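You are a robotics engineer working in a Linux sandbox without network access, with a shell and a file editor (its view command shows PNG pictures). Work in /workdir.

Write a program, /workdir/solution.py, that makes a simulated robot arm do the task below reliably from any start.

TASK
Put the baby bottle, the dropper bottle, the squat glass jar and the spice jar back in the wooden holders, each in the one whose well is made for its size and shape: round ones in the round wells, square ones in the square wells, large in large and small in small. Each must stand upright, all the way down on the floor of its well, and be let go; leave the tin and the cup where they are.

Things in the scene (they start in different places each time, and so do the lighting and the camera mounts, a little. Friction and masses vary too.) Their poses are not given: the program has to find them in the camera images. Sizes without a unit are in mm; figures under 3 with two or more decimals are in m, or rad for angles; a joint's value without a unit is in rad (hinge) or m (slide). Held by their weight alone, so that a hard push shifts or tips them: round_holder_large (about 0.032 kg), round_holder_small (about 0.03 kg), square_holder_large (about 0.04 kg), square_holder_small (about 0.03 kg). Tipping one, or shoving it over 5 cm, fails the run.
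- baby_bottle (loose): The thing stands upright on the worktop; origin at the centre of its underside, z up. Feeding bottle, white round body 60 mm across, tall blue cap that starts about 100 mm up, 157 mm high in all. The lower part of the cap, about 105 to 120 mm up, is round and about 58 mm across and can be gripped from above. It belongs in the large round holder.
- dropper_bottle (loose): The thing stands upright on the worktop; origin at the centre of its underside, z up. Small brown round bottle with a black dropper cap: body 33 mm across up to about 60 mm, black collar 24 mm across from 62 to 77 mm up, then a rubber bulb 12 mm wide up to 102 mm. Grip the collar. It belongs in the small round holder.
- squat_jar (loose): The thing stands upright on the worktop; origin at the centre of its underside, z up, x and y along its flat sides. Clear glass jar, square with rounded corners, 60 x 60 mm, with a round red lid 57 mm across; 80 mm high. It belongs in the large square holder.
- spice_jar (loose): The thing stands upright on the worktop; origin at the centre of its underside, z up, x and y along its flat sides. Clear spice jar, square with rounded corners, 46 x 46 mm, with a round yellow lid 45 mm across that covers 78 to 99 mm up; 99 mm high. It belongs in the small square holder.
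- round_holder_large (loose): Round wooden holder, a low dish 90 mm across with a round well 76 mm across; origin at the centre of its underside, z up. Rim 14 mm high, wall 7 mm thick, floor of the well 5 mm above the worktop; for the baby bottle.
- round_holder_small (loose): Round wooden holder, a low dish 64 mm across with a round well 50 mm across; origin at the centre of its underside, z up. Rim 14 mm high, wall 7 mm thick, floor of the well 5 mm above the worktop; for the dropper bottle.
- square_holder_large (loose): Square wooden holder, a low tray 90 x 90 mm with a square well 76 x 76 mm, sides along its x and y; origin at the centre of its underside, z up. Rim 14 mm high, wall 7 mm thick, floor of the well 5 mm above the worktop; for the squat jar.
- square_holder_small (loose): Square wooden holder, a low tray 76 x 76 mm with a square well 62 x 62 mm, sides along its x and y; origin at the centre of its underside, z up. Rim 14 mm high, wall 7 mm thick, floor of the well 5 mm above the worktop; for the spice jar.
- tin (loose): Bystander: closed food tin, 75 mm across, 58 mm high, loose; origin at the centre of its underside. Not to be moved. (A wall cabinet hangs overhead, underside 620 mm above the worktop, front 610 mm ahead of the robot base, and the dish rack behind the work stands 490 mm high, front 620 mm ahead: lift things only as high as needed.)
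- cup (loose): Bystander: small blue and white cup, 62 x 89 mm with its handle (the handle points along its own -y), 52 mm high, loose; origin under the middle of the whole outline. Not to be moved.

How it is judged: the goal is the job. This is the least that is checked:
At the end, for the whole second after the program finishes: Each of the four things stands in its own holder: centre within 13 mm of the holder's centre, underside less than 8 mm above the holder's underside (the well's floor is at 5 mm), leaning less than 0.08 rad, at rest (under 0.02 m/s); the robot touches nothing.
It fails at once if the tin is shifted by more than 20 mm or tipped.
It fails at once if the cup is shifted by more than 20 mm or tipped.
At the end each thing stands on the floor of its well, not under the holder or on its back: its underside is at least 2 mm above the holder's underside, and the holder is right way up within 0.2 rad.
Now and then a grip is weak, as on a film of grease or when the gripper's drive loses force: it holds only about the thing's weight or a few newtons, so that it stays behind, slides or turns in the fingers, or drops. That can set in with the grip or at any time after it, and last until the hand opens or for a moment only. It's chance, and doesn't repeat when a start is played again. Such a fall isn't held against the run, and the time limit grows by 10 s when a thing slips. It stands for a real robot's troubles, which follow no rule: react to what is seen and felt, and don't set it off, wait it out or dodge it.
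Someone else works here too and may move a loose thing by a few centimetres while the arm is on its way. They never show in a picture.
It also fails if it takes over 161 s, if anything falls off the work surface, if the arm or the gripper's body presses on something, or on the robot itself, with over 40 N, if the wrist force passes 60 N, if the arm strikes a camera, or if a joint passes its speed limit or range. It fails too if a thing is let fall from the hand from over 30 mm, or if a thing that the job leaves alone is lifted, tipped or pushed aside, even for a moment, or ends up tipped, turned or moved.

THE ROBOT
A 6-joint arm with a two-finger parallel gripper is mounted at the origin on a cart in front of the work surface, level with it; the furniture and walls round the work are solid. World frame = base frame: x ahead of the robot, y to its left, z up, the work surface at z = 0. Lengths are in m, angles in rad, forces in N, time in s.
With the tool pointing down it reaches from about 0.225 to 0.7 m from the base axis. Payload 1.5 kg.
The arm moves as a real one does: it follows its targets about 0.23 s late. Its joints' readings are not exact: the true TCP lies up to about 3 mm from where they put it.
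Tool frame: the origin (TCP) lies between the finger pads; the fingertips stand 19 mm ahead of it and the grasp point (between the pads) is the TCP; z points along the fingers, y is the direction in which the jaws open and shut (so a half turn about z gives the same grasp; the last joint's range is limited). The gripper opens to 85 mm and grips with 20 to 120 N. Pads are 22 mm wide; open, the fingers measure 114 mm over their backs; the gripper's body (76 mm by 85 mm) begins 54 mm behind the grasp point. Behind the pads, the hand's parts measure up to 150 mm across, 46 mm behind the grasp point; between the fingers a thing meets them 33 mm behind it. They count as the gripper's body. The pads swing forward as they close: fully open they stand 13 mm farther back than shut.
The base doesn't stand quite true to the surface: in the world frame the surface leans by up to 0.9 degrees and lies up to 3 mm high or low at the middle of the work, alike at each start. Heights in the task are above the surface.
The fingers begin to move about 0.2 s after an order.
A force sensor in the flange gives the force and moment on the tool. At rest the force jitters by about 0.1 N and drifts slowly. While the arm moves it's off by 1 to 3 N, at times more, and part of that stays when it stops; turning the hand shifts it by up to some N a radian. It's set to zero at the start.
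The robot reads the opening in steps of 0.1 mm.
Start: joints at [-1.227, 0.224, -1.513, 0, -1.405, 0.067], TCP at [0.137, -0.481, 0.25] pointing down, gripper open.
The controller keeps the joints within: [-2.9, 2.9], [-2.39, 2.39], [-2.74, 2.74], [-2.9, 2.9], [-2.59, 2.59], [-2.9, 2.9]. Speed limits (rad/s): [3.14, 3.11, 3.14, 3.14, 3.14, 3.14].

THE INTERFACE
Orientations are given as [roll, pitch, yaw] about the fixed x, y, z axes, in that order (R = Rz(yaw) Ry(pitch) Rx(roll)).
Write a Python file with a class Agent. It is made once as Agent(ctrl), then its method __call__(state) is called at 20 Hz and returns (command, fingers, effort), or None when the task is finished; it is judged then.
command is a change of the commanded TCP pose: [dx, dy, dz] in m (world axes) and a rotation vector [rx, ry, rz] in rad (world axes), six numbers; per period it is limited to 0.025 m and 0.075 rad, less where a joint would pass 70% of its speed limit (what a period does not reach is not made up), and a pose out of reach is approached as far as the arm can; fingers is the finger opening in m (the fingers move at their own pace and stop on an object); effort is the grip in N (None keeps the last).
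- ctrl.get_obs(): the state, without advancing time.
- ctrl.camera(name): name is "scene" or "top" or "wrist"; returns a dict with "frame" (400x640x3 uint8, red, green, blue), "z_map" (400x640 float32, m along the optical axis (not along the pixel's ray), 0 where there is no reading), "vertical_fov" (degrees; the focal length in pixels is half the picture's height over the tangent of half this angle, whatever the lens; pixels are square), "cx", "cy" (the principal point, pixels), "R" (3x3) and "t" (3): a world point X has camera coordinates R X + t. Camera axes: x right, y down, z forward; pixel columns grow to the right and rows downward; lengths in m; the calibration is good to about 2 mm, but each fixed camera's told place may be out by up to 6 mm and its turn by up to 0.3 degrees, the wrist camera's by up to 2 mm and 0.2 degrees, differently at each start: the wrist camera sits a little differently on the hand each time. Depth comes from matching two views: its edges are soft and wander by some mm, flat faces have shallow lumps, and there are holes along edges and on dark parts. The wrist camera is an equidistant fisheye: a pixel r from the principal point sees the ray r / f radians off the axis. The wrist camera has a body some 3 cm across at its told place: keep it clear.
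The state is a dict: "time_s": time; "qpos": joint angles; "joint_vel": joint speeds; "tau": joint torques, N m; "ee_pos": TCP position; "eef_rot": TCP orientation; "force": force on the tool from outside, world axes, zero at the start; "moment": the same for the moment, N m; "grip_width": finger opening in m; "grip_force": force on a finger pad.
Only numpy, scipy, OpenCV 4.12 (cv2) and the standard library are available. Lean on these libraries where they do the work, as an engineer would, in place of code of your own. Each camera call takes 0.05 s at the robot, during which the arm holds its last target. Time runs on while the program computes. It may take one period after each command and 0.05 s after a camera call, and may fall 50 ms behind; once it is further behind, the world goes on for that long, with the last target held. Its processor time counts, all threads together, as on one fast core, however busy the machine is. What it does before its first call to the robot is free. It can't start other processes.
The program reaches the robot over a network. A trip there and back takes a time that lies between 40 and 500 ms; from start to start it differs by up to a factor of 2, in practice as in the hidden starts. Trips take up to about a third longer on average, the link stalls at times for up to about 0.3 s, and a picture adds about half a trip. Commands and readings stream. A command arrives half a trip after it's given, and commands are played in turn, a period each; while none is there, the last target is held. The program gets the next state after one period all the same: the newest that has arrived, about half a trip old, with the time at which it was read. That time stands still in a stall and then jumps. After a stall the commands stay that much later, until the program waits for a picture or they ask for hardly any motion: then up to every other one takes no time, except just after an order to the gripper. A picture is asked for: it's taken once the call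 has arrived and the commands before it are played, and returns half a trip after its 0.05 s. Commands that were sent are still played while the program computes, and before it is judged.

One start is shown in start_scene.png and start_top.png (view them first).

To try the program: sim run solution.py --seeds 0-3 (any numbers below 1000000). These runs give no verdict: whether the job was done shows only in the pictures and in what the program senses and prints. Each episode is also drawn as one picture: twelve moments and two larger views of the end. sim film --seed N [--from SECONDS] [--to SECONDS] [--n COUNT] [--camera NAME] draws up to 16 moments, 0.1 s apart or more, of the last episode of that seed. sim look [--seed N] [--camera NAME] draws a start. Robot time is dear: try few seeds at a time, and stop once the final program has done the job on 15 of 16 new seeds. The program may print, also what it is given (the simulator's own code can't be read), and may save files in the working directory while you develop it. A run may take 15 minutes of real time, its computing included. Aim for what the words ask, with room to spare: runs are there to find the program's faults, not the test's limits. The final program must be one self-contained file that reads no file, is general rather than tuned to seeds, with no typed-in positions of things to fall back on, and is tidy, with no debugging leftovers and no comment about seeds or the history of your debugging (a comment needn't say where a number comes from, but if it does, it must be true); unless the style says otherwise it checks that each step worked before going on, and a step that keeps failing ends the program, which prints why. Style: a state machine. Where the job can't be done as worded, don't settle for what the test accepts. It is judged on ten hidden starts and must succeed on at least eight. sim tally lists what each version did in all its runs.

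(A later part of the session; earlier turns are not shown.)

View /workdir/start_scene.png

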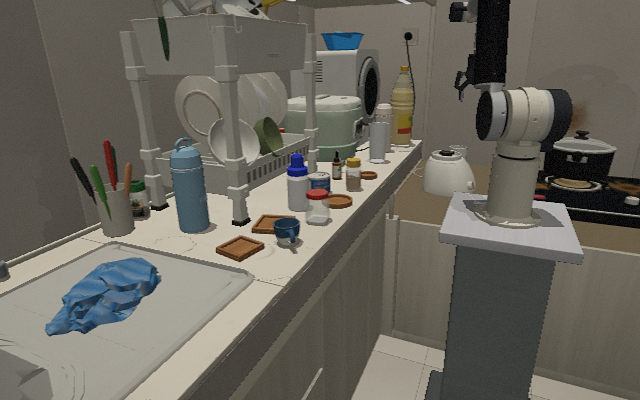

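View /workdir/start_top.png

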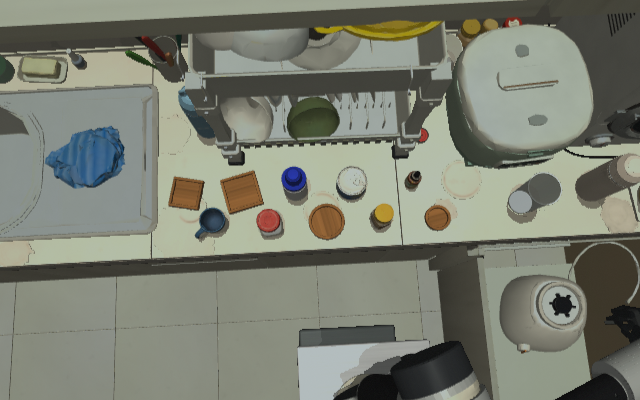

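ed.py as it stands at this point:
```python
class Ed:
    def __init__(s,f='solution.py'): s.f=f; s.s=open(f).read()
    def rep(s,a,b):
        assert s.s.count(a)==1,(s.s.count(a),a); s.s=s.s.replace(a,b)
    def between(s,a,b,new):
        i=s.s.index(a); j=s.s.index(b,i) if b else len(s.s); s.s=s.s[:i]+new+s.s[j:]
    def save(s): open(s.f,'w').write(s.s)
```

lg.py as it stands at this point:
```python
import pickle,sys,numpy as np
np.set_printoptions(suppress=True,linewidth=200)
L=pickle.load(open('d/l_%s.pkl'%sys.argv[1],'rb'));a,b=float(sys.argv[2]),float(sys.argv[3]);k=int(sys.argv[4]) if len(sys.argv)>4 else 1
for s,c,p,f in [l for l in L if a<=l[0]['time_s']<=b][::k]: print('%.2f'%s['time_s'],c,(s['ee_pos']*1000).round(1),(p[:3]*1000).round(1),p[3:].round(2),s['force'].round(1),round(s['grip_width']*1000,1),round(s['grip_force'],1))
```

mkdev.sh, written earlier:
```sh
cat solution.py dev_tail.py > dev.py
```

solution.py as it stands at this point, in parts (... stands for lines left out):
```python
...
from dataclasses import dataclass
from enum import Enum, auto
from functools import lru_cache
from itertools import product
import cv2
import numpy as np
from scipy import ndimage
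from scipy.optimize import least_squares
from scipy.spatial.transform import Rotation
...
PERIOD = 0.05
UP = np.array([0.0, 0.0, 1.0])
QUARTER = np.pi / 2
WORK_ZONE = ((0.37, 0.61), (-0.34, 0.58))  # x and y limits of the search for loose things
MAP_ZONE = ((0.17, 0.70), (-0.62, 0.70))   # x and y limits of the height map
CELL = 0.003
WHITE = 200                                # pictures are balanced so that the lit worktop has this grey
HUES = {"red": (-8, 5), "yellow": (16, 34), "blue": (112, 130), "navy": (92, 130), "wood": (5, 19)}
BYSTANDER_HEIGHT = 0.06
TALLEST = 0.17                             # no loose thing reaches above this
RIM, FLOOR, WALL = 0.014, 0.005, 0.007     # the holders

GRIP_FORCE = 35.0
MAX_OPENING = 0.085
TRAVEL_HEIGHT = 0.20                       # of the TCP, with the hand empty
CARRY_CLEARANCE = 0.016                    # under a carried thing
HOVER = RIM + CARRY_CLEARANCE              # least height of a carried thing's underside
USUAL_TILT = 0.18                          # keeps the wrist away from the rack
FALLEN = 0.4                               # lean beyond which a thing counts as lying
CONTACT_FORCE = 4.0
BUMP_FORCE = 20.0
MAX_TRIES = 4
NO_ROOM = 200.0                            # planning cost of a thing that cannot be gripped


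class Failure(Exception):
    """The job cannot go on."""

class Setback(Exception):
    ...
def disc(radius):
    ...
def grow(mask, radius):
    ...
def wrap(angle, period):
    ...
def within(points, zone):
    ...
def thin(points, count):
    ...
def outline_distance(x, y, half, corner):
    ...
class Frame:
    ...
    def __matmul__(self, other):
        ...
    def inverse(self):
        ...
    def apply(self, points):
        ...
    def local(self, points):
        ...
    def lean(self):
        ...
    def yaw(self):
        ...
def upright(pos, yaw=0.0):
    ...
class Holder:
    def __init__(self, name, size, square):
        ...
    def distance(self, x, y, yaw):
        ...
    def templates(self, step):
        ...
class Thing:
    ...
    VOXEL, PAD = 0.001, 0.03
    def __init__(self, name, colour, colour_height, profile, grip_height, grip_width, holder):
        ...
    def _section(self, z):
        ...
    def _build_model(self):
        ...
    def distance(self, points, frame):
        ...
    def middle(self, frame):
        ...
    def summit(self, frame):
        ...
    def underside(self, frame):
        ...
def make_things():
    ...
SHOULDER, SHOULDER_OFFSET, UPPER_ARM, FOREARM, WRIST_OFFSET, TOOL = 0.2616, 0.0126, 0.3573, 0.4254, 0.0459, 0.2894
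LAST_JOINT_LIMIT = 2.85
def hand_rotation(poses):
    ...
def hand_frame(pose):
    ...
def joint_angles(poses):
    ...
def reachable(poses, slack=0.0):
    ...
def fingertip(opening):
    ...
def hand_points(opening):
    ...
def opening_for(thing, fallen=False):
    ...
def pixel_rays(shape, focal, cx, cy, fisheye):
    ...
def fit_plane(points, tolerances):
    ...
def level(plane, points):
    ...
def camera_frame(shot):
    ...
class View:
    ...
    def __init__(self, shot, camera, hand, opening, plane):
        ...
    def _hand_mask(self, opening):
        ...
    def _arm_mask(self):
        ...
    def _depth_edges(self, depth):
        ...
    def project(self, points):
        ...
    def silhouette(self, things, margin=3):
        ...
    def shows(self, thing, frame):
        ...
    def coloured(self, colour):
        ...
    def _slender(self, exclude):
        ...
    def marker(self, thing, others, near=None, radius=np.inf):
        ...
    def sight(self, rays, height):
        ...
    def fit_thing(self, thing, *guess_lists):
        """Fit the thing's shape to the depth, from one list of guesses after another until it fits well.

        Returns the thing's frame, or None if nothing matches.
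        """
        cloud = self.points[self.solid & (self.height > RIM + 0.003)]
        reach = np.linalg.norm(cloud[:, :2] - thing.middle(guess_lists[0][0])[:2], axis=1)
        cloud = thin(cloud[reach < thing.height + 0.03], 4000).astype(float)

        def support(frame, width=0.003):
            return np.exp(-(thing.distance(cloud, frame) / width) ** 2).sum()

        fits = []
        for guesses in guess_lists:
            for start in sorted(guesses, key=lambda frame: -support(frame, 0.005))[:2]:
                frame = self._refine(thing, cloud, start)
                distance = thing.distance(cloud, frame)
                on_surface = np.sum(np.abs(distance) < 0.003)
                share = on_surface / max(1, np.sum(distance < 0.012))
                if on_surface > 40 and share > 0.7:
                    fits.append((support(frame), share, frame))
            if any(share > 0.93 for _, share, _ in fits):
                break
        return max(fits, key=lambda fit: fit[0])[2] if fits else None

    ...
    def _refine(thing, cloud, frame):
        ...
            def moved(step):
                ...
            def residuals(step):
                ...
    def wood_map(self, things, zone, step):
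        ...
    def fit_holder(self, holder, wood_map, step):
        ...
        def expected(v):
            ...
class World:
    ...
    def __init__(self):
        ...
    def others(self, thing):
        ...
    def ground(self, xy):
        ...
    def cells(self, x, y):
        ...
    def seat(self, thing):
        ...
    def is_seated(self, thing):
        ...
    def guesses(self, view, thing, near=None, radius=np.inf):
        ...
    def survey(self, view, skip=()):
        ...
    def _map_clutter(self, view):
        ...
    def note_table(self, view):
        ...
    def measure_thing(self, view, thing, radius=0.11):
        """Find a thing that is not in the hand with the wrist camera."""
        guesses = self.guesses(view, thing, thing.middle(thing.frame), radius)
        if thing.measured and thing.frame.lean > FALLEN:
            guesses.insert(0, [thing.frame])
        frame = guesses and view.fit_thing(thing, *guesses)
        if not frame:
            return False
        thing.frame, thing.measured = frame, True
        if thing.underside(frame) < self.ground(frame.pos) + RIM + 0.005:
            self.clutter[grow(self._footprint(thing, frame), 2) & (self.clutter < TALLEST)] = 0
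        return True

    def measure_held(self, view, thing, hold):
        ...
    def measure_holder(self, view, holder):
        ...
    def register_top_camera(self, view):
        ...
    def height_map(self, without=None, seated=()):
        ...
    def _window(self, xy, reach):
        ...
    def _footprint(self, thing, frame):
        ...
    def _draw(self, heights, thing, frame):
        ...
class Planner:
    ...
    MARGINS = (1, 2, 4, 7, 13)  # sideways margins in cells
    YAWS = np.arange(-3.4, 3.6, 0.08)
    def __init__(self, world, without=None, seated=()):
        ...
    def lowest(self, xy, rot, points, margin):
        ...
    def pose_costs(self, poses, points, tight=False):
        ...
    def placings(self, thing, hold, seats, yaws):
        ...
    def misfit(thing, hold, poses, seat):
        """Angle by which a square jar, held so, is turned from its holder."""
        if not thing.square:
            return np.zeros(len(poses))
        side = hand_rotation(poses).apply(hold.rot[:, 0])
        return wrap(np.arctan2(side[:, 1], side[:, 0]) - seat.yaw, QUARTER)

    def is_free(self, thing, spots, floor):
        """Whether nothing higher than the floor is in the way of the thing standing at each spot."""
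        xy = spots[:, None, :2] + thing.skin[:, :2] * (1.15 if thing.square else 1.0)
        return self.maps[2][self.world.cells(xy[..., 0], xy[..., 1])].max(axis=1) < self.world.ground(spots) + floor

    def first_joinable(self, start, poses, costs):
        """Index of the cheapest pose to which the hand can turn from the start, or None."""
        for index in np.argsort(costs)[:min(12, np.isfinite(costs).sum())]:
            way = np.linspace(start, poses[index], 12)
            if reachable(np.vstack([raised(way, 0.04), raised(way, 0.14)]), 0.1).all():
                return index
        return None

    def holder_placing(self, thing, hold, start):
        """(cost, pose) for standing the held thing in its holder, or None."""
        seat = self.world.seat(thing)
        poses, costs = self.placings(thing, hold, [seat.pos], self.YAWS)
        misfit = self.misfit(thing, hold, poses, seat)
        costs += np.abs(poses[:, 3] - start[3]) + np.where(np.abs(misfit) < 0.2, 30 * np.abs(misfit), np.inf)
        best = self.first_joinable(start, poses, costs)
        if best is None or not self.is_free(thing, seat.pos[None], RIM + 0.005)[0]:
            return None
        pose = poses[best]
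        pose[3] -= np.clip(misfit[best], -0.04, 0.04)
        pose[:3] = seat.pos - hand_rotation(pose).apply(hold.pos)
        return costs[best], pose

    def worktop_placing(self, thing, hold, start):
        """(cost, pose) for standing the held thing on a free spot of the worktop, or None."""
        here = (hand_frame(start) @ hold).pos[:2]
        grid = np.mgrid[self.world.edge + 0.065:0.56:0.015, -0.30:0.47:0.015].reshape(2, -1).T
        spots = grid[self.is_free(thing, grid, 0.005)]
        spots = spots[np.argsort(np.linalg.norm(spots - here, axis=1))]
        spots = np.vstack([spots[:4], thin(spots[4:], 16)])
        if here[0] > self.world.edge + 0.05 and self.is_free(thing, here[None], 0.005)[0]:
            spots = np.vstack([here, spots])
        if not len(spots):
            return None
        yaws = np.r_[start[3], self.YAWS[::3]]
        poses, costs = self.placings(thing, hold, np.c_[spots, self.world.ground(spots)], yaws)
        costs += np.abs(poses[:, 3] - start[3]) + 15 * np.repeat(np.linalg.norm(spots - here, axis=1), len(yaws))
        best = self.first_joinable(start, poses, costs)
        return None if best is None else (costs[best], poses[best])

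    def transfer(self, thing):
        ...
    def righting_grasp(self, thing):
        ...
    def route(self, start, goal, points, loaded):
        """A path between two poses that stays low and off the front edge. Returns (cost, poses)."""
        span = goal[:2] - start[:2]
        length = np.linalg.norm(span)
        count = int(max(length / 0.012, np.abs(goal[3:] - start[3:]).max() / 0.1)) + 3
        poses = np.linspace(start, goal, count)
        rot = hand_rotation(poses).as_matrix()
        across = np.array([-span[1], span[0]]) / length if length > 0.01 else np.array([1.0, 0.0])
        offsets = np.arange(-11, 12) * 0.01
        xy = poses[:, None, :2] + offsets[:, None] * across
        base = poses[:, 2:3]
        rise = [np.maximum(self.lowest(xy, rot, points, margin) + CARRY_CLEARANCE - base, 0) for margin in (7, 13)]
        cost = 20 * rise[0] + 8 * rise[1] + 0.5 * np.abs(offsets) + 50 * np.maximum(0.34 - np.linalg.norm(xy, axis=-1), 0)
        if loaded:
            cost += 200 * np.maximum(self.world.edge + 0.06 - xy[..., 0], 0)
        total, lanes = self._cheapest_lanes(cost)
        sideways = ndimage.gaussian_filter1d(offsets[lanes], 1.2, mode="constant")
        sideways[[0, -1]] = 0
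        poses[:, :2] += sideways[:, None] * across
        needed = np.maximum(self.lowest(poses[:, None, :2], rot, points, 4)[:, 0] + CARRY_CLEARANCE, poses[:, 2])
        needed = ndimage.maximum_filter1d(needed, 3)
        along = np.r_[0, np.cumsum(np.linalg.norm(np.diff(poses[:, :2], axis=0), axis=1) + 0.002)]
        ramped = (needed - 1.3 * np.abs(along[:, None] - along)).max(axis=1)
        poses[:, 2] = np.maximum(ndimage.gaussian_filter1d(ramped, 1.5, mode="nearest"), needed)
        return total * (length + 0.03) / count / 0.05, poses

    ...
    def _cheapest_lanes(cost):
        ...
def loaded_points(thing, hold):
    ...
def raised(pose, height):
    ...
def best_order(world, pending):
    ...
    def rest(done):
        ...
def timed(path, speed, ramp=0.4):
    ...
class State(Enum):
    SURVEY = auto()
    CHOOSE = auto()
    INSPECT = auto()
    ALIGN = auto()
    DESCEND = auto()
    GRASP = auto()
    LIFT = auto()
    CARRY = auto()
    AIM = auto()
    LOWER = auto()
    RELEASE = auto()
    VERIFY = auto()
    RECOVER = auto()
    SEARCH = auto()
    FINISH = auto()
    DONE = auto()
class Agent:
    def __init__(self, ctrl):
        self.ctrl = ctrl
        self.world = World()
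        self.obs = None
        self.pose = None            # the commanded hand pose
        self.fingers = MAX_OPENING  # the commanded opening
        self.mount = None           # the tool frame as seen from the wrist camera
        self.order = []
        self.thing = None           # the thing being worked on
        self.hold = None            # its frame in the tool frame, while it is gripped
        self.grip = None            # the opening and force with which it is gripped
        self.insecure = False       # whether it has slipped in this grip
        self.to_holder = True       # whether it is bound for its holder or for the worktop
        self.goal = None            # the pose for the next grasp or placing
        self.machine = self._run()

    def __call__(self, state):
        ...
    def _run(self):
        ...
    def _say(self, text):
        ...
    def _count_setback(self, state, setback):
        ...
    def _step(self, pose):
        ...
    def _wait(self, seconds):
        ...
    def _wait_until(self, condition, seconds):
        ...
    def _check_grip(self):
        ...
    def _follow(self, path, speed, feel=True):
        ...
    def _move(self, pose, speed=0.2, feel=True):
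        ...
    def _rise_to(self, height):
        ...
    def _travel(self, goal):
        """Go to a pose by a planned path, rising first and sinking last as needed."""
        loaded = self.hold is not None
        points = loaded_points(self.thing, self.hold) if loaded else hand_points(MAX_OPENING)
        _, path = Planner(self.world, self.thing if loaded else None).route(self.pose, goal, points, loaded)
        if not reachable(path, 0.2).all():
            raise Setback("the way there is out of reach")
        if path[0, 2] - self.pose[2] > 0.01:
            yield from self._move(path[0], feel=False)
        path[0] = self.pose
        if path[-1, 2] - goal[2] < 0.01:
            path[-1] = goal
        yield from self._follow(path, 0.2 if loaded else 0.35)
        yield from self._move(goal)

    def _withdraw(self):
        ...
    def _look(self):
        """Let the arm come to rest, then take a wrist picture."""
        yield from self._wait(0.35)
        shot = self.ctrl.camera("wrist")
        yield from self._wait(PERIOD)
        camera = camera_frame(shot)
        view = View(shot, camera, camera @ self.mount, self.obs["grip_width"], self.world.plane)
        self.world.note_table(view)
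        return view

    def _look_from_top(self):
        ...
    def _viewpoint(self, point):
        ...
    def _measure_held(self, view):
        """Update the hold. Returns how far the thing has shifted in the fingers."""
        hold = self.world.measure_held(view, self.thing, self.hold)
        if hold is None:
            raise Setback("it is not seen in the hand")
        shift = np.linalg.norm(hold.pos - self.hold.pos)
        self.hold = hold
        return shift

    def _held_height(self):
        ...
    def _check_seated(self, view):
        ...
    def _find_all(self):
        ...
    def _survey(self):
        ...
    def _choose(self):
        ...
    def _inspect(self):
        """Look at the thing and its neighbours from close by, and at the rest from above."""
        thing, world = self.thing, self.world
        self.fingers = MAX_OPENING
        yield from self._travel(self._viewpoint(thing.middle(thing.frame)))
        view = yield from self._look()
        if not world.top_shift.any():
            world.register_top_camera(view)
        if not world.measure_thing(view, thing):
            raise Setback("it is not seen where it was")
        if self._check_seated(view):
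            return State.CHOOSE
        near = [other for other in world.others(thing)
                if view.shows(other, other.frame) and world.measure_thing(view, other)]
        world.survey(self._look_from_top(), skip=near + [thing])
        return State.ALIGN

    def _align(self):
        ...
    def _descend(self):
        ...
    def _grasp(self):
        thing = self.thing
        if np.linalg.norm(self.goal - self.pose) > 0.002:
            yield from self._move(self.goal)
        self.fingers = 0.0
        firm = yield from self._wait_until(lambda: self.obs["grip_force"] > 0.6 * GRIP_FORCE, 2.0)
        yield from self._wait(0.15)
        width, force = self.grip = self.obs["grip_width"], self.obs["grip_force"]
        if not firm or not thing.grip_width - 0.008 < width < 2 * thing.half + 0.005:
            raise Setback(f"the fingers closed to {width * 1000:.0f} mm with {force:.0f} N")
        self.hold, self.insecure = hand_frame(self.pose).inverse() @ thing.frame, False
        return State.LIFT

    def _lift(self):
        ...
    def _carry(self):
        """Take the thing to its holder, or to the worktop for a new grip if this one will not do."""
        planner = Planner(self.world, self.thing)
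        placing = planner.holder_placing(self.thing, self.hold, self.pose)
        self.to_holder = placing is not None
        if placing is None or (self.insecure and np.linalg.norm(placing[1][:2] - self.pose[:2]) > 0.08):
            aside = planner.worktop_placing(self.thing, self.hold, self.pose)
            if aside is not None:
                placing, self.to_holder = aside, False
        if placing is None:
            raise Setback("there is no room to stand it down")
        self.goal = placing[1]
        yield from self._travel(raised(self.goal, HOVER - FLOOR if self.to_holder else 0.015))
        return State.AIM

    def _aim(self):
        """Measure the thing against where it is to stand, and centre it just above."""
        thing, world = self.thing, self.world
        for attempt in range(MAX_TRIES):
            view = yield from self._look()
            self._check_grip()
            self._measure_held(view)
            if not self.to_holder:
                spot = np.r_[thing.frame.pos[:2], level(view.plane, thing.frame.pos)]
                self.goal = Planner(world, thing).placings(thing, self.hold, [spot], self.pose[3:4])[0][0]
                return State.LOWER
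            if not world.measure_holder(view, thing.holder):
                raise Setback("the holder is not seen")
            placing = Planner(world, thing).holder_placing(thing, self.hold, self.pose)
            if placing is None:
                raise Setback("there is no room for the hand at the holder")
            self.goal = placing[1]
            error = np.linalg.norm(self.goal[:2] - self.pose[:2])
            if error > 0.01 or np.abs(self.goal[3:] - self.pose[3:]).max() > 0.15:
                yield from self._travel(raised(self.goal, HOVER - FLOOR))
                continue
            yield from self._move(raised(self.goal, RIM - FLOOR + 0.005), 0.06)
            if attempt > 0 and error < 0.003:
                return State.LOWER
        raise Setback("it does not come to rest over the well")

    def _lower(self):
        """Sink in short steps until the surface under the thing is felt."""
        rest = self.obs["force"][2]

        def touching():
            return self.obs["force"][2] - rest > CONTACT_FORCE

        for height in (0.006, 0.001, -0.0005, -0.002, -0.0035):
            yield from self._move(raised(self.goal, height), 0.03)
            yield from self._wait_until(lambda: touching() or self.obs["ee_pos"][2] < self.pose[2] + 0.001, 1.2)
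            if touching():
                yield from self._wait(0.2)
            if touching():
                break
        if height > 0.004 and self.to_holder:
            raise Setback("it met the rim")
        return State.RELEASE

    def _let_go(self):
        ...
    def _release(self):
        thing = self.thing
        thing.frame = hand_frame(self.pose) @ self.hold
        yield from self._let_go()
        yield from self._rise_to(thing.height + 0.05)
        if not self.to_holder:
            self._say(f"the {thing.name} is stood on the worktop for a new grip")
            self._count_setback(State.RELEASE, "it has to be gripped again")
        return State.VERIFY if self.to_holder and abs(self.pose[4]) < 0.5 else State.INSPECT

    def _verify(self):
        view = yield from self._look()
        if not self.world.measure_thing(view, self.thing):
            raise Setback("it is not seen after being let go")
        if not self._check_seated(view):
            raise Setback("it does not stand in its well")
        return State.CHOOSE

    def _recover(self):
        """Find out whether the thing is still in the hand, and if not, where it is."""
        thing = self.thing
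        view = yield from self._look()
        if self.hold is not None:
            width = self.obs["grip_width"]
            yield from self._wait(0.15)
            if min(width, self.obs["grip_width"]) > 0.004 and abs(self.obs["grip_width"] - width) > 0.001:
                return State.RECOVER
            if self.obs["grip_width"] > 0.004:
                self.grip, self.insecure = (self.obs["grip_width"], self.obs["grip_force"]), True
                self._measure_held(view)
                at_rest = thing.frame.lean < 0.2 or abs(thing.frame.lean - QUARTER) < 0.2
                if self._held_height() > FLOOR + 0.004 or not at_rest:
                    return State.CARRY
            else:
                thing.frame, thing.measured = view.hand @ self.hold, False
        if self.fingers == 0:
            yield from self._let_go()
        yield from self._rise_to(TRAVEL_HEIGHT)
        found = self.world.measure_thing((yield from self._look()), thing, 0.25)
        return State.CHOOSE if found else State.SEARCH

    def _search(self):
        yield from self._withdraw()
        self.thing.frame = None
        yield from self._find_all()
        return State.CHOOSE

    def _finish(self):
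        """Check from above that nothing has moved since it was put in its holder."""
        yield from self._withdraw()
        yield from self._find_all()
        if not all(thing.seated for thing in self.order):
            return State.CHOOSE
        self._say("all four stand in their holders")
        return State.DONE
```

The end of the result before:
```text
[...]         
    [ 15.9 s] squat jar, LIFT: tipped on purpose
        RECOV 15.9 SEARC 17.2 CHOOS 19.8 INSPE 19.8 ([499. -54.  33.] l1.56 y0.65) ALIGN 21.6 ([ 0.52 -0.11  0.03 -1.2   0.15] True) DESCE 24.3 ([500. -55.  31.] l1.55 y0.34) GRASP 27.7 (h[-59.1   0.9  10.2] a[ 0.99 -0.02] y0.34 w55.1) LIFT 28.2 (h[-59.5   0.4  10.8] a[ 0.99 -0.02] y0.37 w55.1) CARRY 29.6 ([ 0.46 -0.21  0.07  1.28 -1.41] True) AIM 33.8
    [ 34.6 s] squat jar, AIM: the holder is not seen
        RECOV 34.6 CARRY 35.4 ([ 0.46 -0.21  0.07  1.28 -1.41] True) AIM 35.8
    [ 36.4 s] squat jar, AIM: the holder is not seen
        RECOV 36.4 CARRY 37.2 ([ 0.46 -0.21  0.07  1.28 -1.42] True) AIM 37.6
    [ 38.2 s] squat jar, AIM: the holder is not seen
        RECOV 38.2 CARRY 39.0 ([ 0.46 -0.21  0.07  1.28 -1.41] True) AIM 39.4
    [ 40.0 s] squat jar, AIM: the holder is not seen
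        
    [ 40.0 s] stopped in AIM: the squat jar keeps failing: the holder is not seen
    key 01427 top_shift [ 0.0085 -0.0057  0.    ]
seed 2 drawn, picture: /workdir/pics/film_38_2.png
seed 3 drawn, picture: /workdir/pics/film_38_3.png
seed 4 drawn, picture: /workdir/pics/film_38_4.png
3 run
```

```bash
cd /workdir; python3 - <<'E'
from ed import Ed
e=Ed()
e.rep('''        self.to_holder = placing is not None
        if placing is None or (self.insecure and np.linalg.norm(placing[1][:2] - self.pose[:2]) > 0.08):
''','''        self.to_holder = placing is not None
        if (placing is None or placing[1][4] < BLIND_TILT
                or (self.insecure and np.linalg.norm(placing[1][:2] - self.pose[:2]) > 0.08)):
''')
e.rep('''            if not world.measure_holder(view, thing.holder):
                raise Setback("the holder is not seen")''','''            if self.pose[4] >= BLIND_TILT and not world.measure_holder(view, thing.holder):
                raise Setback("the holder is not seen")''')
e.rep('FALLEN =','''BLIND_TILT = -0.05                         # below this a held thing hides its holder from the wrist camera
FALLEN =''')
e.rep('MAX_TRIES = 4','MAX_TRIES = 5')
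e.save()
E
sh mkdev.sh; sim run tip.py --seeds 2,3,4
```

```text
seed 2: ran (133.75 s, 2.02 s of it while the program computed)
  peaks (forces smoothed over 0.04 s; joint_speed as a share of its limit): {'wrist_N': 22.4, 'joint_speed': 0.5}; upsets: ['baby_bottle was moved 19 mm at 3.7 s']
  printed:
        SURVE 0.0 CHOOS 0.6 INSPE 1.2 ([538. 133.   3.] l0.01 y0.18) ALIGN 4.3 ([ 0.54  0.13  0.1  -2.04  0.18] True) DESCE 5.8 ([538. 133.   3.] l0.01 y0.13) GRASP 7.8 (h[16.4  0.4 94.6] a[-0.17 -0.  ] y0.13 w44.1) LIFT 8.5
    [  9.9 s] TIP spice jar [0.532 0.103 0.003] heading 1.55
        
    [ 16.6 s] spice jar, LIFT: tipped on purpose
        RECOV 16.6 CHOOS 17.9 INSPE 17.9 ([532. 109.  24.] l1.57 y-0.15) ALIGN 19.8 ([ 0.51  0.18  0.03 -1.25 -0.9 ] True) DESCE 22.2 ([524. 109.  22.] l1.55 y-0.61) GRASP 24.3 (h[41.   5.4 60.8] a[-0.61 -0.06] y-0.61 w44.2) LIFT 25.4 (h[40.8  6.6 61.5] a[-0.61 -0.08] y0.73 w44.2) CARRY 26.8 ([0.54 0.28 0.08 3.1  0.65] True) AIM 31.3 (h[41.   6.1 61.5] a[-0.61 -0.07] y-0.07 w44.2) LOWER 33.6 (dz1.0 f4.6 hy-0.07 pose[3.09 0.66]) RELEA 35.8 INSPE 37.2
    [ 42.5 s] the spice jar stands in the small square holder, 4.9 mm off centre
        ([548. 282.   9.] l0.02 y-0.08) CHOOS 42.5 INSPE 42.6 ([465.  63.   5.] l0.01 y-0.00) ALIGN 44.3 ([ 0.47  0.06  0.12 -2.6   0.18] True) DESCE 45.2 ([465.  63.   5.] l0.01 y0.00) GRASP 48.6 (h[ 21.4  -0.5 111.7] a[-0.19  0.  ] y0.00 w55.5) LIFT 49.3
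    [ 50.7 s] TIP baby bottle [0.535 0.188 0.002] heading -2.26
        
    [ 56.1 s] baby bottle, LIFT: tipped on purpose
        RECOV 56.1 SEARC 57.4 CHOOS 59.9 INSPE 59.9 ([515. 174.  33.] l1.57 y-0.78) ALIGN 62.1 ([ 0.44  0.09  0.03 -2.33  0.9 ] True) DESCE 64.4 ([513. 173.  32.] l1.56 y-0.78) GRASP 67.9 (h[-71.    0.6  90.8] a[ 0.62 -0.  ] y-0.78 w55.2) LIFT 68.5 (h[-68.7  -0.1  93.8] a[0.6 0. ] y-0.76 w55.1) CARRY 69.9 ([ 0.51  0.17  0.12 -1.72 -0.64] False) AIM 72.4 (h[-71.    0.1  92.3] a[ 0.62 -0.  ] y-0.15 w55.1) LOWER 73.0 (dz-0.5 f5.6 hy-0.00 pose[-1.72 -0.67]) RELEA 76.6
    [ 78.1 s] the baby bottle is stood on the worktop for a new grip
        
    [ 78.1 s] baby bottle, RELEASE: it has to be gripped again
        INSPE 78.1 ([508. 166.   4.] l0.01 y-0.00) ALIGN 79.9 ([ 0.51  0.17  0.12 -2.44  0.18] False) DESCE 80.8 ([508. 166.   4.] l0.00 y-0.00) GRASP 84.1 (h[ 20.9   0.3 112. ] a[-0.18 -0.  ] y-0.00 w55.7) LIFT 84.8 (h[ 20.8  -0.2 113. ] a[-0.18 -0.  ] y-0.00 w55.7) CARRY 86.2 ([ 0.54  0.01  0.12 -2.44  0.18] True) AIM 87.4 (h[ 20.9   0.2 112.9] a[-0.18 -0.01] y-0.00 w55.7) LOWER 89.6 (dz-0.5 f5.9 hy-0.00 pose[-2.44  0.18]) RELEA 92.3 VERIF 93.8
    [ 94.5 s] the baby bottle stands in the large round holder, 0.5 mm off centre
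        ([542.   8.   9.] l0.00 y-0.00) CHOOS 94.5 INSPE 94.5 ([459. 355.   2.] l0.03 y-0.00) ALIGN 96.4 ([ 0.46  0.35  0.09 -2.12  0.18] True) DESCE 97.9 ([460. 354.   2.] l0.01 y0.00) GRASP 99.9 (h[15.8  0.3 81.4] a[-0.19 -0.  ] y0.00 w21.7) LIFT 100.7 (h[15.6  0.2 82.4] a[-0.19 -0.01] y-0.00 w21.7) CARRY 102.0 ([ 0.45  0.21  0.09 -2.12  0.19] True) AIM 103.1 (h[15.9  0.7 82.4] a[-0.19 -0.01] y0.00 w21.7) LOWER 105.3 (dz-2.0 f8.3 hy0.00 pose[-2.12  0.19]) RELEA 108.7 VERIF 109.9
    [110.6 s] the dropper bottle stands in the small round holder, 0.6 mm off centre
        ([452. 214.   8.] l0.01 y-0.00) CHOOS 110.6 INSPE 110.6 ([455. -67.   5.] l0.01 y-0.42) ALIGN 112.5 ([ 0.46 -0.07  0.09 -2.76  0.18] True) DESCE 114.0 ([455. -66.   5.] l0.00 y-0.41) GRASP 116.0 (h[14.3 -0.1 78.7] a[-0.18  0.  ] y-0.41 w55.2) LIFT 116.8 (h[14.4 -0.8 79.7] a[-0.18  0.01] y-0.42 w55.2) CARRY 118.4 ([ 0.54  0.42  0.09 -2.03  0.18] True) AIM 122.2 (h[14.4 -0.6 79.8] a[-0.18  0.01] y0.31 w55.2) LOWER 124.4 (dz-0.5 f6.4 hy0.31 pose[-2.03  0.18]) RELEA 127.0 VERIF 128.1
    [128.8 s] the squat jar stands in the large square holder, 1.0 mm off centre
        ([545. 423.   7.] l0.01 y0.25) CHOOS 128.8 FINIS 128.9
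    [132.2 s] all four stand in their holders
    key 10971 top_shift [-0.0011 -0.0016  0.    ]
seed 3: ran (154.07 s, 1.96 s of it while the program computed)
  peaks (forces smoothed over 0.04 s; joint_speed as a share of its limit): {'wrist_N': 16.74, 'joint_speed': 0.49}; upsets: ['baby_bottle was moved 25 mm at 3.1 s']
  printed:
        SURVE 0.0 CHOOS 0.5 INSPE 1.1 ([455.  58.   6.] l0.02 y-0.00) ALIGN 3.8 ([ 0.46  0.06  0.09 -2.28  0.18] True) DESCE 5.1 ([455.  59.   6.] l0.01 y-0.00) GRASP 7.2 (h[16.   0.2 81.5] a[-0.19  0.  ] y-0.00 w21.7) LIFT 7.9
    [  9.3 s] TIP dropper bottle [0.44  0.121 0.006] heading -1.25
        
    [ 14.9 s] dropper bottle, LIFT: tipped on purpose
        RECOV 14.9 CHOOS 16.4 INSPE 16.4 ([459.  56.  22.] l1.57 y-0.43) ALIGN 18.7 ([ 0.43  0.14  0.03 -1.27 -0.9 ] True) DESCE 21.1
    [ 21.8 s] dropper bottle, DESCEND: it has moved
        RECOV 21.8 CHOOS 24.3 INSPE 24.3 ([441. 114.  22.] l1.56 y0.30) ALIGN 26.6 ([ 0.46  0.04  0.03 -1.28  0.15] True) DESCE 29.0 ([441. 114.  21.] l1.56 y0.31) GRASP 30.9 (h[-72.8   1.3  20.1] a[ 0.99 -0.01] y0.31 w21.8) LIFT 31.6 (h[-73.5   1.6  21.7] a[ 0.98 -0.03] y0.31 w21.8) CARRY 33.0 ([ 0.44  0.12  0.08 -1.   -1.4 ] False) AIM 34.7 (h[-73.6   0.9  20.9] a[ 0.99 -0.02] y0.57 w21.8) LOWER 35.3 (dz-3.5 f4.5 hy0.00 pose[-1.   -1.41]) RELEA 39.7
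    [ 41.1 s] the dropper bottle is stood on the worktop for a new grip
        
    [ 41.1 s] dropper bottle, RELEASE: it has to be gripped again
        INSPE 41.1 ([443. 113.   6.] l0.02 y-0.00) ALIGN 43.9 ([ 0.44  0.11  0.09 -1.96  0.18] False) DESCE 45.3 ([444. 112.   5.] l0.02 y-0.00) GRASP 47.4 (h[16.2  0.6 81.6] a[-0.19  0.  ] y-0.00 w21.6) LIFT 48.1
    [ 48.2 s] dropper bottle, LIFT: the grip gave way
        RECOV 48.2 CHOOS 51.3 INSPE 51.3 ([445. 111.   6.] l0.02 y-0.00) ALIGN 52.6 ([ 0.45  0.11  0.09 -1.96  0.18] False) DESCE 54.1 ([444. 112.   5.] l0.01 y-0.00) GRASP 56.2 (h[15.9  0.6 81.7] a[-0.19 -0.  ] y-0.00 w21.7) LIFT 56.9 (h[16.3  0.1 82.5] a[-0.19 -0.01] y-0.00 w21.6) CARRY 58.2 ([ 0.45  0.21  0.09 -1.32  0.19] True) AIM 59.1 (h[16.3  0.1 82.6] a[-0.19 -0.01] y0.64 w21.6) LOWER 61.3 (dz-2.0 f5.9 hy-0.00 pose[-1.32  0.19]) RELEA 64.9 VERIF 66.2
    [ 66.8 s] the dropper bottle stands in the small round holder, 0.5 mm off centre
        ([452. 210.  10.] l0.02 y-0.00) CHOOS 66.8 INSPE 66.8 ([545. 289.   3.] l0.02 y0.54) ALIGN 68.5 ([ 0.55  0.29  0.1  -2.28  0.18] True) DESCE 69.9 ([544. 290.   3.] l0.03 y0.51) GRASP 71.8 (h[17.   2.7 94.5] a[-0.18 -0.03] y0.51 w44.1) LIFT 72.6
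    [ 74.0 s] TIP spice jar [0.518 0.075 0.005] heading -2.51
        
    [ 81.2 s] spice jar, LIFT: tipped on purpose
        RECOV 81.2 CHOOS 82.5 INSPE 82.5 ([521.  79.  27.] l1.55 y-0.33) ALIGN 84.4 ([ 0.44  0.03  0.03 -2.57  0.9 ] True) DESCE 86.6 ([520.  74.  23.] l1.55 y-0.57) GRASP 89.1 (h[-57.5  -5.1  78.2] a[0.6  0.04] y-0.57 w44.0) LIFT 89.7 (h[-57.7  -2.9  79. ] a[0.6  0.04] y-0.74 w44.0) CARRY 91.1 ([ 0.44  0.03  0.1  -1.96 -0.64] False) AIM 93.6 (h[-58.1  -2.9  78.9] a[0.6  0.04] y-0.57 w44.0) LOWER 94.2 (dz-2.0 f9.9 hy0.10 pose[-1.96 -0.65]) RELEA 98.0
    [ 99.3 s] the spice jar is stood on the worktop for a new grip
        
    [ 99.3 s] spice jar, RELEASE: it has to be gripped again
        INSPE 99.3 ([449.  29.   7.] l0.01 y-0.36) ALIGN 101.1 ([ 0.45  0.03  0.1  -2.68  0.18] False) DESCE 102.5 ([449.  30.   6.] l0.02 y-0.37) GRASP 104.4 (h[17.2 -1.3 94.5] a[-0.18  0.02] y-0.37 w44.1) LIFT 105.1 (h[16.8 -1.5 95.4] a[-0.17  0.01] y-0.37 w44.1) CARRY 106.4 ([ 0.44 -0.22  0.11 -2.21  0.17] True) AIM 108.0 (h[16.6 -1.6 95.3] a[-0.17  0.01] y0.10 w44.1) LOWER 110.2 (dz-0.5 f11.0 hy0.10 pose[-2.2   0.17]) RELEA 112.7 VERIF 113.9
    [114.5 s] the spice jar stands in the small square holder, 0.7 mm off centre
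        ([ 444. -220.   15.] l0.00 y0.08) CHOOS 114.5 INSPE 114.5 ([523. 163.   5.] l0.01 y-0.00) ALIGN 116.6 ([ 0.52  0.16  0.12 -2.44  0.18] True) DESCE 117.4 ([522. 163.   5.] l0.01 y-0.00) GRASP 120.8 (h[ 21.   -0.5 111.9] a[-0.18  0.01] y-0.00 w55.2) LIFT 121.5 (h[ 20.8  -0.7 113. ] a[-0.18  0.  ] y-0.00 w55.1) CARRY 122.9 ([ 0.44 -0.07  0.13 -2.44  0.18] True) AIM 125.2 (h[ 20.8  -0.3 113. ] a[-0.18 -0.  ] y-0.00 w55.1) LOWER 127.0 (dz-2.0 f11.5 hy-0.00 pose[-2.44  0.18]) RELEA 130.1 VERIF 131.5
    [132.5 s] the baby bottle stands in the large round holder, 1.6 mm off centre
        ([446. -76.  13.] l0.01 y-0.00) CHOOS 132.5 INSPE 132.5 ([549.  -0.   5.] l0.01 y0.03) ALIGN 133.8 ([ 0.55 -0.    0.09 -2.76  0.18] True) DESCE 135.3 ([549.   1.   5.] l0.00 y0.01) GRASP 137.2 (h[14.1  0.4 78.7] a[-0.17 -0.  ] y0.01 w55.1) LIFT 137.9 (h[14.1  0.2 79.9] a[-0.17 -0.  ] y0.01 w55.1) CARRY 139.3 ([ 0.54  0.42  0.09 -1.53  0.18] True) AIM 142.5 (h[14.1  0.5 79.9] a[-0.17 -0.  ] y-0.33 w55.1) LOWER 144.7 (dz-0.5 f7.6 hy-0.33 pose[-1.53  0.17]) RELEA 147.5 VERIF 148.5
    [149.2 s] the squat jar stands in the large square holder, 1.1 mm off centre
        ([542. 423.   9.] l0.01 y-0.32) CHOOS 149.2 FINIS 149.3
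    [152.6 s] all four stand in their holders
    key 22663 top_shift [0.0023 0.0012 0.    ]
seed 4: ran (156.05 s, 3.26 s of it while the program computed)
  peaks (forces smoothed over 0.04 s; joint_speed as a share of its limit): {'wrist_N': 15.19, 'joint_speed': 0.49}
  printed:
        SURVE 0.0 CHOOS 0.5 INSPE 1.3 ([ 546. -133.    5.] l0.00 y-0.05) ALIGN 3.9 ([ 0.55 -0.13  0.09 -2.84  0.18] True) DESCE 5.5 ([ 546. -133.    4.] l0.00 y-0.03) GRASP 7.5 (h[14.4  0.1 79. ] a[-0.18  0.  ] y-0.03 w55.2) LIFT 8.3
    [  9.6 s] TIP squat jar [ 0.549 -0.039  0.004] heading -1.83
        
    [ 16.3 s] squat jar, LIFT: tipped on purpose
        RECOV 16.3 SEARC 17.5 CHOOS 20.0 INSPE 20.1 ([498. -54.  33.] l1.57 y0.54) ALIGN 21.9 ([ 0.52 -0.12  0.03 -1.2   0.  ] True) DESCE 24.6 ([499. -56.  32.] l1.56 y0.28) GRASP 28.3 (h[-70.    2.6   1.1] a[ 1.   -0.03] y0.28 w55.2) LIFT 29.0 (h[-70.2   2.    3.7] a[ 1.   -0.04] y0.22 w55.2) CARRY 30.4 ([ 0.45  0.44  0.07 -1.   -1.54] False) AIM 35.5 (h[-70.5   1.8   1.4] a[ 1.   -0.03] y0.71 w55.2) LOWER 36.1 (dz-3.5 f-4.2 hy0.11 pose[-1.   -1.57]) RELEA 39.6
    [ 40.9 s] the squat jar is stood on the worktop for a new grip
        
    [ 40.9 s] squat jar, RELEASE: it has to be gripped again
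        INSPE 40.9 ([448. 436.   3.] l0.01 y0.58) ALIGN 43.4 ([ 0.45  0.44  0.08 -1.96  0.18] False) DESCE 45.0 ([447. 437.   1.] l0.01 y0.58) GRASP 46.9 (h[14.   1.  79.1] a[-0.17 -0.01] y0.58 w55.2) LIFT 47.6 (h[13.6  0.4 80.2] a[-0.17 -0.01] y0.58 w55.2) CARRY 49.0 ([ 0.46 -0.21  0.09 -2.43  0.17] True) AIM 54.0 (h[13.8  0.1 80.2] a[-0.17 -0.  ] y0.11 w55.2) LOWER 56.2 (dz-0.5 f5.0 hy0.11 pose[-2.42  0.17]) RELEA 59.2 VERIF 60.4
    [ 61.0 s] the squat jar stands in the large square holder, 1.2 mm off centre
        ([ 458. -215.   13.] l0.01 y0.06) CHOOS 61.0 INSPE 61.1 ([545.   8.   4.] l0.01 y-0.17) ALIGN 62.8 ([ 0.55  0.01  0.1  -2.52  0.18] True) DESCE 64.2 ([546.   8.   3.] l0.01 y-0.18) GRASP 66.1 (h[16.4  0.1 94.9] a[-0.17  0.  ] y-0.18 w44.1) LIFT 66.8
    [ 68.3 s] TIP spice jar [ 0.557 -0.108  0.005] heading 1.95
        
    [ 74.0 s] spice jar, LIFT: tipped on purpose
        RECOV 74.0 CHOOS 75.3 INSPE 75.5 ([ 522. -120.   27.] l1.56 y-0.56) ALIGN 77.9
    [ 77.9 s] spice jar, ALIGN: there is no room for the hand
        RECOV 77.9 CHOOS 80.0 INSPE 80.0 ([452. -76.   6.] l0.02 y-0.00) ALIGN 81.1 ([ 0.45 -0.08  0.09 -2.28  0.18] True) DESCE 82.7 ([452. -77.   5.] l0.01 y-0.00) GRASP 84.9 (h[16.3  0.  82.1] a[-0.19 -0.  ] y-0.00 w21.7) LIFT 85.7 (h[16.3  0.5 82.9] a[-0.19 -0.02] y0.00 w21.7) CARRY 87.1 ([ 0.45  0.21  0.09 -2.28  0.19] True) AIM 89.5 (h[16.3  0.6 82.8] a[-0.19 -0.02] y0.00 w21.7) LOWER 91.7 (dz-3.5 f11.9 hy0.00 pose[-2.28  0.19]) RELEA 95.8 VERIF 97.1
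    [ 97.8 s] the dropper bottle stands in the small round holder, 0.7 mm off centre
        ([452. 214.   9.] l0.01 y0.00) CHOOS 97.8 INSPE 97.8 ([550. 279.   3.] l0.01 y-0.00) ALIGN 99.1 ([ 0.55  0.28  0.12 -2.28  0.18] True) DESCE 100.0 ([550. 280.   2.] l0.01 y-0.00) GRASP 103.3 (h[ 20.9  -0.4 112. ] a[-0.18  0.  ] y-0.00 w56.0) LIFT 104.1 (h[ 21.1  -0.5 113.1] a[-0.19 -0.  ] y0.00 w55.9) CARRY 105.4 ([ 0.46  0.07  0.12 -2.28  0.19] True) AIM 107.3 (h[ 21.2  -0.4 113. ] a[-0.19 -0.  ] y-0.00 w55.9) LOWER 109.6 (dz-2.0 f5.7 hy0.00 pose[-2.28  0.19]) RELEA 113.0 VERIF 114.5
    [115.1 s] the baby bottle stands in the large round holder, 0.6 mm off centre
        ([459.  69.  10.] l0.01 y0.00) CHOOS 115.1 INSPE 115.2 ([ 523. -121.   27.] l1.57 y0.08) ALIGN 116.6 ([ 0.49 -0.04  0.03 -1.17 -0.3 ] True) DESCE 119.2 ([ 519. -121.   26.] l1.56 y0.78) GRASP 121.7 (h[83.8  6.5 31.9] a[-0.95 -0.07] y0.78 w44.2) LIFT 122.3 (h[84.   6.4 33.8] a[-0.95 -0.08] y-0.65 w44.2) CARRY 123.7 ([ 0.52 -0.07  0.1  -2.68  1.25] False) AIM 125.9 (h[84.4  6.6 33.1] a[-0.95 -0.08] y0.43 w44.2) LOWER 126.5 (dz-3.5 f-0.9 hy0.34 pose[-2.68  1.26]) RELEA 130.9
    [132.2 s] the spice jar is stood on the worktop for a new grip
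        
    [132.2 s] spice jar, RELEASE: it has to be gripped again
        INSPE 132.2 ([529. -70.   5.] l0.00 y0.54) ALIGN 134.4 ([ 0.53 -0.07  0.1  -2.84  0.18] False) DESCE 135.9 ([530. -71.   4.] l0.03 y0.53) GRASP 137.9 (h[16.3 -2.2 94.8] a[-0.17  0.02] y0.53 w44.1) LIFT 138.6 (h[16.9 -1.5 95.6] a[-0.18  0.01] y0.50 w44.1) CARRY 140.0 ([ 0.54  0.42  0.1  -1.43  0.18] True) AIM 143.7 (h[16.5 -2.2 95.7] a[-0.17  0.01] y0.33 w44.1) LOWER 146.1 (dz-0.5 f5.1 hy0.33 pose[-1.49  0.17]) RELEA 149.4 VERIF 150.6
    [151.3 s] the spice jar stands in the small square holder, 1.3 mm off centre
        ([545. 423.   8.] l0.02 y0.33) CHOOS 151.3 FINIS 151.3
    [154.6 s] all four stand in their holders
    key 01427 top_shift [ 0.0091 -0.0062  0.    ]
seed 2 drawn, picture: /workdir/pics/film_41_2.png
seed 3 drawn, picture: /workdir/pics/film_41_3.png
seed 4 drawn, picture: /workdir/pics/film_41_4.png
3 run
```

```bash
cd /workdir; python3 lg.py 22663 47.6 49.2 2; python3 - <<'E'
from ed import Ed
e=Ed()
e.rep('''            for start in sorted(guesses, key=lambda frame: -support(frame, 0.005))[:2]:
''','''            ranked = sorted(guesses, key=lambda frame: -support(frame, 0.005))
            flipped = [frame for frame in ranked if frame.rot[:, 2] @ ranked[0].rot[:, 2] < -0.9]
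            for start in ranked[:2] + flipped[:1]:
''')
e.rep('''            guesses.insert(0, [thing.frame])
''','''            guesses.insert(0, [thing.frame, thing.frame @ Frame(UP * thing.height, np.diag([1.0, -1.0, -1.0]))])
''')
e.rep('''        thing.frame, thing.measured = frame, True
''','''        thing.seated &= bool(np.linalg.norm(thing.middle(frame) - thing.middle(thing.frame)) < 0.008)
        thing.frame, thing.measured = frame, True
''')
e.between('    def is_free','    def first_joinable','''    def is_free(self, spots, radius, floor):
        """Whether all is lower than the floor within a radius of each spot."""
        angles = np.arange(16) * np.pi / 8
        ring = radius * np.c_[np.cos(angles), np.sin(angles)]
        xy = spots[:, None, :2] + np.vstack([ring, ring / 2, [0, 0]])
        return self.maps[2][self.world.cells(xy[..., 0], xy[..., 1])].max(axis=1) < self.world.ground(spots) + floor

''')
e.rep('self.is_free(thing, seat.pos[None], RIM + 0.005)','self.is_free(seat.pos[None], 0.6 * thing.half, RIM + 0.005)')
e.rep('''        spots = grid[self.is_free(thing, grid, 0.005)]''','''        radius = thing.half * (1.25 if thing.square else 1.1)
        spots = grid[self.is_free(grid, radius, 0.005)]''')
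e.rep('self.is_free(thing, here[None], 0.005)','self.is_free(here[None], radius, 0.005)')
e.rep('8 * rise[1] +','8 * np.minimum(rise[1], 0.07) +')
e.rep('''        needed = np.maximum(self.lowest(poses[:, None, :2], rot, points, 4)[:, 0] + CARRY_CLEARANCE, poses[:, 2])
        needed = ndimage.maximum_filter1d(needed, 3)
''','''        roomy, tight = (self.lowest(poses[:, None, :2], rot, points, margin)[:, 0] for margin in (4, 1))
        needed = np.where(roomy + CARRY_CLEARANCE < CEILING, roomy, tight) + CARRY_CLEARANCE
        needed = ndimage.maximum_filter1d(np.maximum(needed, poses[:, 2]), 3)
''')
e.rep('''        if not reachable(path, 0.2).all():
            raise Setback("the way there is out of reach")''','''        if path[:, 2].max() > CEILING or not reachable(path, 0.2).all():
            raise Setback("there is no clear way there")''')
e.rep('CARRY_CLEARANCE = ','CEILING = 0.32                             # of the TCP, for the cabinet overhead\nCARRY_CLEARANCE = ')
e.rep('RIM, FLOOR, WALL = 0.014, 0.005, 0.007     #','RIM, FLOOR = 0.014, 0.005                  #')
e.rep('''        self.world.note_table(view)
''','''        self.world.note_table(view)
        if np.linalg.norm(view.hand.pos - self.pose[:3]) > 0.01:     # the controller cut a command short
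            self.pose = np.r_[view.hand.pos, self.pose[3:]]
''')
e.rep('(0.006, 0.001, -0.0005, -0.002, -0.0035):','(0.006, 0.0, -0.0015, -0.003, -0.0045, -0.006):')
e.rep('''            self._say(f"the {thing.name} is stood on the worktop for a new grip")
            self._count_setback(State.RELEASE, "it has to be gripped again")''','''            self._count_setback(State.RELEASE, "it is stood on the worktop for a new grip")''')
e.between('    def _recover',None,'''    def _recover(self):
        """Find out whether the thing is still in the hand, and if not, where it is."""
        thing = self.thing
        if self.fingers == 0:
            view = yield from self._look()
            width = self.obs["grip_width"]
            yield from self._wait(0.15)
            if abs(self.obs["grip_width"] - width) > 0.001:
                return State.RECOVER
            if self.hold is not None and width < 0.004:
                thing.frame, thing.measured, self.hold = view.hand @ self.hold, False, None
            elif self.hold is not None:
                self.grip, self.insecure = (width, self.obs["grip_force"]), True
                self._measure_held(view)
                at_rest = thing.frame.lean < 0.2 or abs(thing.frame.lean - QUARTER) < 0.2
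                if self._held_height() > FLOOR + 0.004 or not at_rest:
                    return State.CARRY
            if width >= 0.004:
                yield from self._let_go()
        yield from self._rise_to(TRAVEL_HEIGHT)
        self.fingers = MAX_OPENING
        yield from self._travel(self._viewpoint(thing.middle(thing.frame)))
        found = self.world.measure_thing((yield from self._look()), thing, 0.25)
        return State.CHOOSE if found else State.SEARCH

    def _search(self):
        yield from self._withdraw()
        self.thing.frame = None
        yield from self._find_all()
        return State.CHOOSE

    def _finish(self):
        """Check from above that nothing has moved since it was put in its holder."""
        if not self.checked:
            self.checked = True
            yield from self._withdraw()
            yield from self._find_all()
            return State.CHOOSE
        self._say("all four stand in their holders")
        return State.DONE
''')
e.rep('''        self.machine = self._run()''','''        self.checked = False        # whether the whole work has been seen from above since the last grasp
        self.machine = self._run()''')
e.rep('''        self.fingers = 0.0
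''','''        self.fingers, self.checked = 0.0, False
''')
e.rep('''        """Update the hold. Returns how far the thing has shifted in the fingers."""
''','')
e.rep('''        shift = np.linalg.norm(hold.pos - self.hold.pos)
        self.hold = hold
        return shift
''','''        self.hold = hold
''')
e.rep('''        if self._check_seated(view):
            return State.CHOOSE
''','''        if self._check_seated(view):
            return State.CHOOSE
''')
e.rep('''        yield from self._move(self.goal, 0.1)''','') if False else None
e.save()
E
sh mkdev.sh; rm d/r_*; sim run dev.py --seeds 7-14 | cut -c 1-900 > out.txt; grep -v '^        ' out.txt
```

```text
47.64 GRASP [445.  113.   89.2] [444.9 113.   88.6] [-1.96  0.18] [ 0.4 -1.9 -0.7] 53.1 0.0
47.73 GRASP [444.9 113.   89.2] [444.9 113.   88.6] [-1.96  0.18] [ 0.3 -1.7 -0.6] 53.1 0.0
47.83 GRASP [444.9 113.   89.2] [444.9 113.   88.6] [-1.96  0.18] [ 0.3 -1.8 -0.8] 39.8 0.0
47.93 GRASP [444.9 113.   89.2] [444.9 113.   88.6] [-1.96  0.18] [-0.9 -1.1 -0.1] 24.8 0.3
48.03 GRASP [445.  113.   89.2] [444.9 113.   88.6] [-1.96  0.18] [-0.4 -1.6  5.3] 21.7 34.0
48.13 LIFT [444.9 113.   89.1] [444.9 113.   89. ] [-1.96  0.18] [ 0.2 -1.6 -1.4] 21.6 34.5
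48.23 RECOVER [444.9 113.   89.1] [444.9 113.   90. ] [-1.96  0.18] [ 0.5 -1.9 -1. ] 23.2 5.0
48.33 RECOVER [444.9 113.   89.1] [444.9 113.   90. ] [-1.96  0.18] [ 0.8 -1.8 -0.9] 23.2 3.6
48.43 RECOVER [444.9 113.   89.1] [444.9 113.   90. ] [-1.96  0.18] [ 1.  -1.7 -1. ] 23.2 3.6
48.53 RECOVER [444.9 113.   89.1] [444.9 113.   90. ] [-1.96  0.18] [ 0.7 -1.8 -1.1] 23.2 3.6
48.86 RECOVER [444.9 113.   89.2] [444.9 113.   90. ] [-1.96  0.18] [ 0.8 -1.7 -1. ] 23.2 3.6
48.96 RECOVER [444.9 113.   89.2] [444.9 113.   90. ] [-1.96  0.18] [ 0.9 -1.8 -0.8] 23.2 3.6
49.05 RECOVER [444.5 112.9  89.1] [444.9 113.   90. ] [-1.96  0.18] [ 1.4 -1.2 -0.9] 23.2 3.6
49.16 RECOVER [444.3 112.9  89.1] [444.9 113.   90. ] [-1.96  0.18] [ 1.6 -1.7 -1. ] 23.2 3.6
seed 7: ran (72.55 s, 1.23 s of it while the program computed)
  peaks (forces smoothed over 0.04 s; joint_speed as a share of its limit): {'wrist_N': 18.11, 'joint_speed': 0.48}
  printed:
    [ 20.1 s] the squat jar stands in the large square holder, 0.4 mm off centre
    [ 37.0 s] the dropper bottle stands in the small round holder, 1.0 mm off centre
    [ 51.6 s] the spice jar stands in the small square holder, 0.6 mm off centre
    [ 68.8 s] the baby bottle stands in the large round holder, 1.3 mm off centre
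    [ 71.1 s] all four stand in their holders
    key 30748 top_shift [-0.0006 -0.0043  0.    ]
seed 8: ran (67.73 s, 1.57 s of it while the program computed)
  peaks (forces smoothed over 0.04 s; joint_speed as a share of its limit): {'wrist_N': 17.94, 'joint_speed': 0.41}; upsets: ['baby_bottle was moved 16 mm at 11.6 s']
  printed:
    [ 17.5 s] the squat jar stands in the large square holder, 1.3 mm off centre
    [ 33.8 s] the baby bottle stands in the large round holder, 0.9 mm off centre
    [ 49.2 s] the dropper bottle stands in the small round holder, 1.1 mm off centre
    [ 63.2 s] the spice jar stands in the small square holder, 0.9 mm off centre
    [ 66.3 s] all four stand in their holders
    key 00691 top_shift [0.0045 0.001  0.    ]
seed 9: ran (73.49 s, 1.37 s of it while the program computed)
  peaks (forces smoothed over 0.04 s; joint_speed as a share of its limit): {'wrist_N': 17.89, 'joint_speed': 0.39}; upsets: ['baby_bottle was moved 22 mm at 5.9 s']
  printed:
    [ 20.1 s] the dropper bottle stands in the small round holder, 0.7 mm off centre
    [ 37.7 s] the squat jar stands in the large square holder, 0.2 mm off centre
    [ 54.6 s] the baby bottle stands in the large round holder, 0.4 mm off centre
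    [ 70.0 s] the spice jar stands in the small square holder, 0.7 mm off centre
    [ 72.0 s] all four stand in their holders
    key 32817 top_shift [-0.0025 -0.0039  0.    ]
seed 10: ran (71.94 s, 1.54 s of it while the program computed)
  peaks (forces smoothed over 0.04 s; joint_speed as a share of its limit): {'wrist_N': 18.61, 'joint_speed': 0.39}
  printed:
    [ 17.5 s] the spice jar stands in the small square holder, 1.2 mm off centre
    [ 34.2 s] the dropper bottle stands in the small round holder, 1.5 mm off centre
    [ 52.0 s] the squat jar stands in the large square holder, 0.2 mm off centre
    [ 68.5 s] the baby bottle stands in the large round holder, 0.8 mm off centre
    [ 70.5 s] all four stand in their holders
    key 93420 top_shift [ 0.0039 -0.0053  0.    ]
seed 11: ran (71.28 s, 1.36 s of it while the program computed)
  peaks (forces smoothed over 0.04 s; joint_speed as a share of its limit): {'wrist_N': 18.49, 'joint_speed': 0.48}
  printed:
    [ 17.2 s] the spice jar stands in the small square holder, 1.2 mm off centre
    [ 36.0 s] the dropper bottle stands in the small round holder, 0.6 mm off centre
    [ 50.7 s] the squat jar stands in the large square holder, 0.7 mm off centre
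    [ 67.1 s] the baby bottle stands in the large round holder, 1.1 mm off centre
    [ 69.8 s] all four stand in their holders
    key 10948 top_shift [ 0.0104 -0.0005  0.    ]
seed 12: ran (65.27 s, 1.33 s of it while the program computed)
  peaks (forces smoothed over 0.04 s; joint_speed as a share of its limit): {'wrist_N': 21.89, 'joint_speed': 0.48}
  printed:
    [ 16.0 s] the squat jar stands in the large square holder, 0.5 mm off centre
    [ 31.4 s] the baby bottle stands in the large round holder, 0.3 mm off centre
    [ 45.6 s] the spice jar stands in the small square holder, 0.9 mm off centre
    [ 61.1 s] the dropper bottle stands in the small round holder, 1.2 mm off centre
    [ 63.8 s] all four stand in their holders
    key 32921 top_shift [ 0.0021 -0.0072  0.    ]
seed 13: ran (72.26 s, 1.48 s of it while the program computed)
  peaks (forces smoothed over 0.04 s; joint_speed as a share of its limit): {'wrist_N': 20.16, 'joint_speed': 0.37}; upsets: ['baby_bottle was moved 32 mm at 3.7 s']
  printed:
    [ 18.4 s] the baby bottle stands in the large round holder, 1.0 mm off centre
    [ 36.3 s] the squat jar stands in the large square holder, 0.4 mm off centre
    [ 53.3 s] the dropper bottle stands in the small round holder, 1.0 mm off centre
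    [ 68.5 s] the spice jar stands in the small square holder, 1.1 mm off centre
    [ 70.9 s] all four stand in their holders
    key 79259 top_shift [-0.003 -0.004  0.   ]
seed 14: ran (84.53 s, 1.23 s of it while the program computed)
  peaks (forces smoothed over 0.04 s; joint_speed as a share of its limit): {'wrist_N': 16.9, 'joint_speed': 0.43}
  printed:
    [ 16.6 s] the squat jar stands in the large square holder, 0.8 mm off centre
    [ 33.4 s] the baby bottle stands in the large round holder, 0.3 mm off centre
    [ 43.0 s] spice jar, CARRY: the grip gave way
    [ 48.8 s] spice jar, RELEASE: it is stood on the worktop for a new grip
    [ 65.0 s] the spice jar stands in the small square holder, 0.5 mm off centre
    [ 80.4 s] the dropper bottle stands in the small round holder, 0.8 mm off centre
    [ 83.1 s] all four stand in their holders
    key 06013 top_shift [ 0.0046 -0.0097  0.    ]
seed 7 drawn, picture: /workdir/pics/film_49_7.png
seed 8 drawn, picture: /workdir/pics/film_49_8.png
seed 9 drawn, picture: /workdir/pics/film_49_9.png
seed 10 drawn, picture: /workdir/pics/film_49_10.png
seed 11 drawn, picture: /workdir/pics/film_49_11.png
seed 12 drawn, picture: /workdir/pics/film_49_12.png
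seed 13 drawn, picture: /workdir/pics/film_49_13.png
seed 14 drawn, picture: /workdir/pics/film_49_14.png
8 run
```

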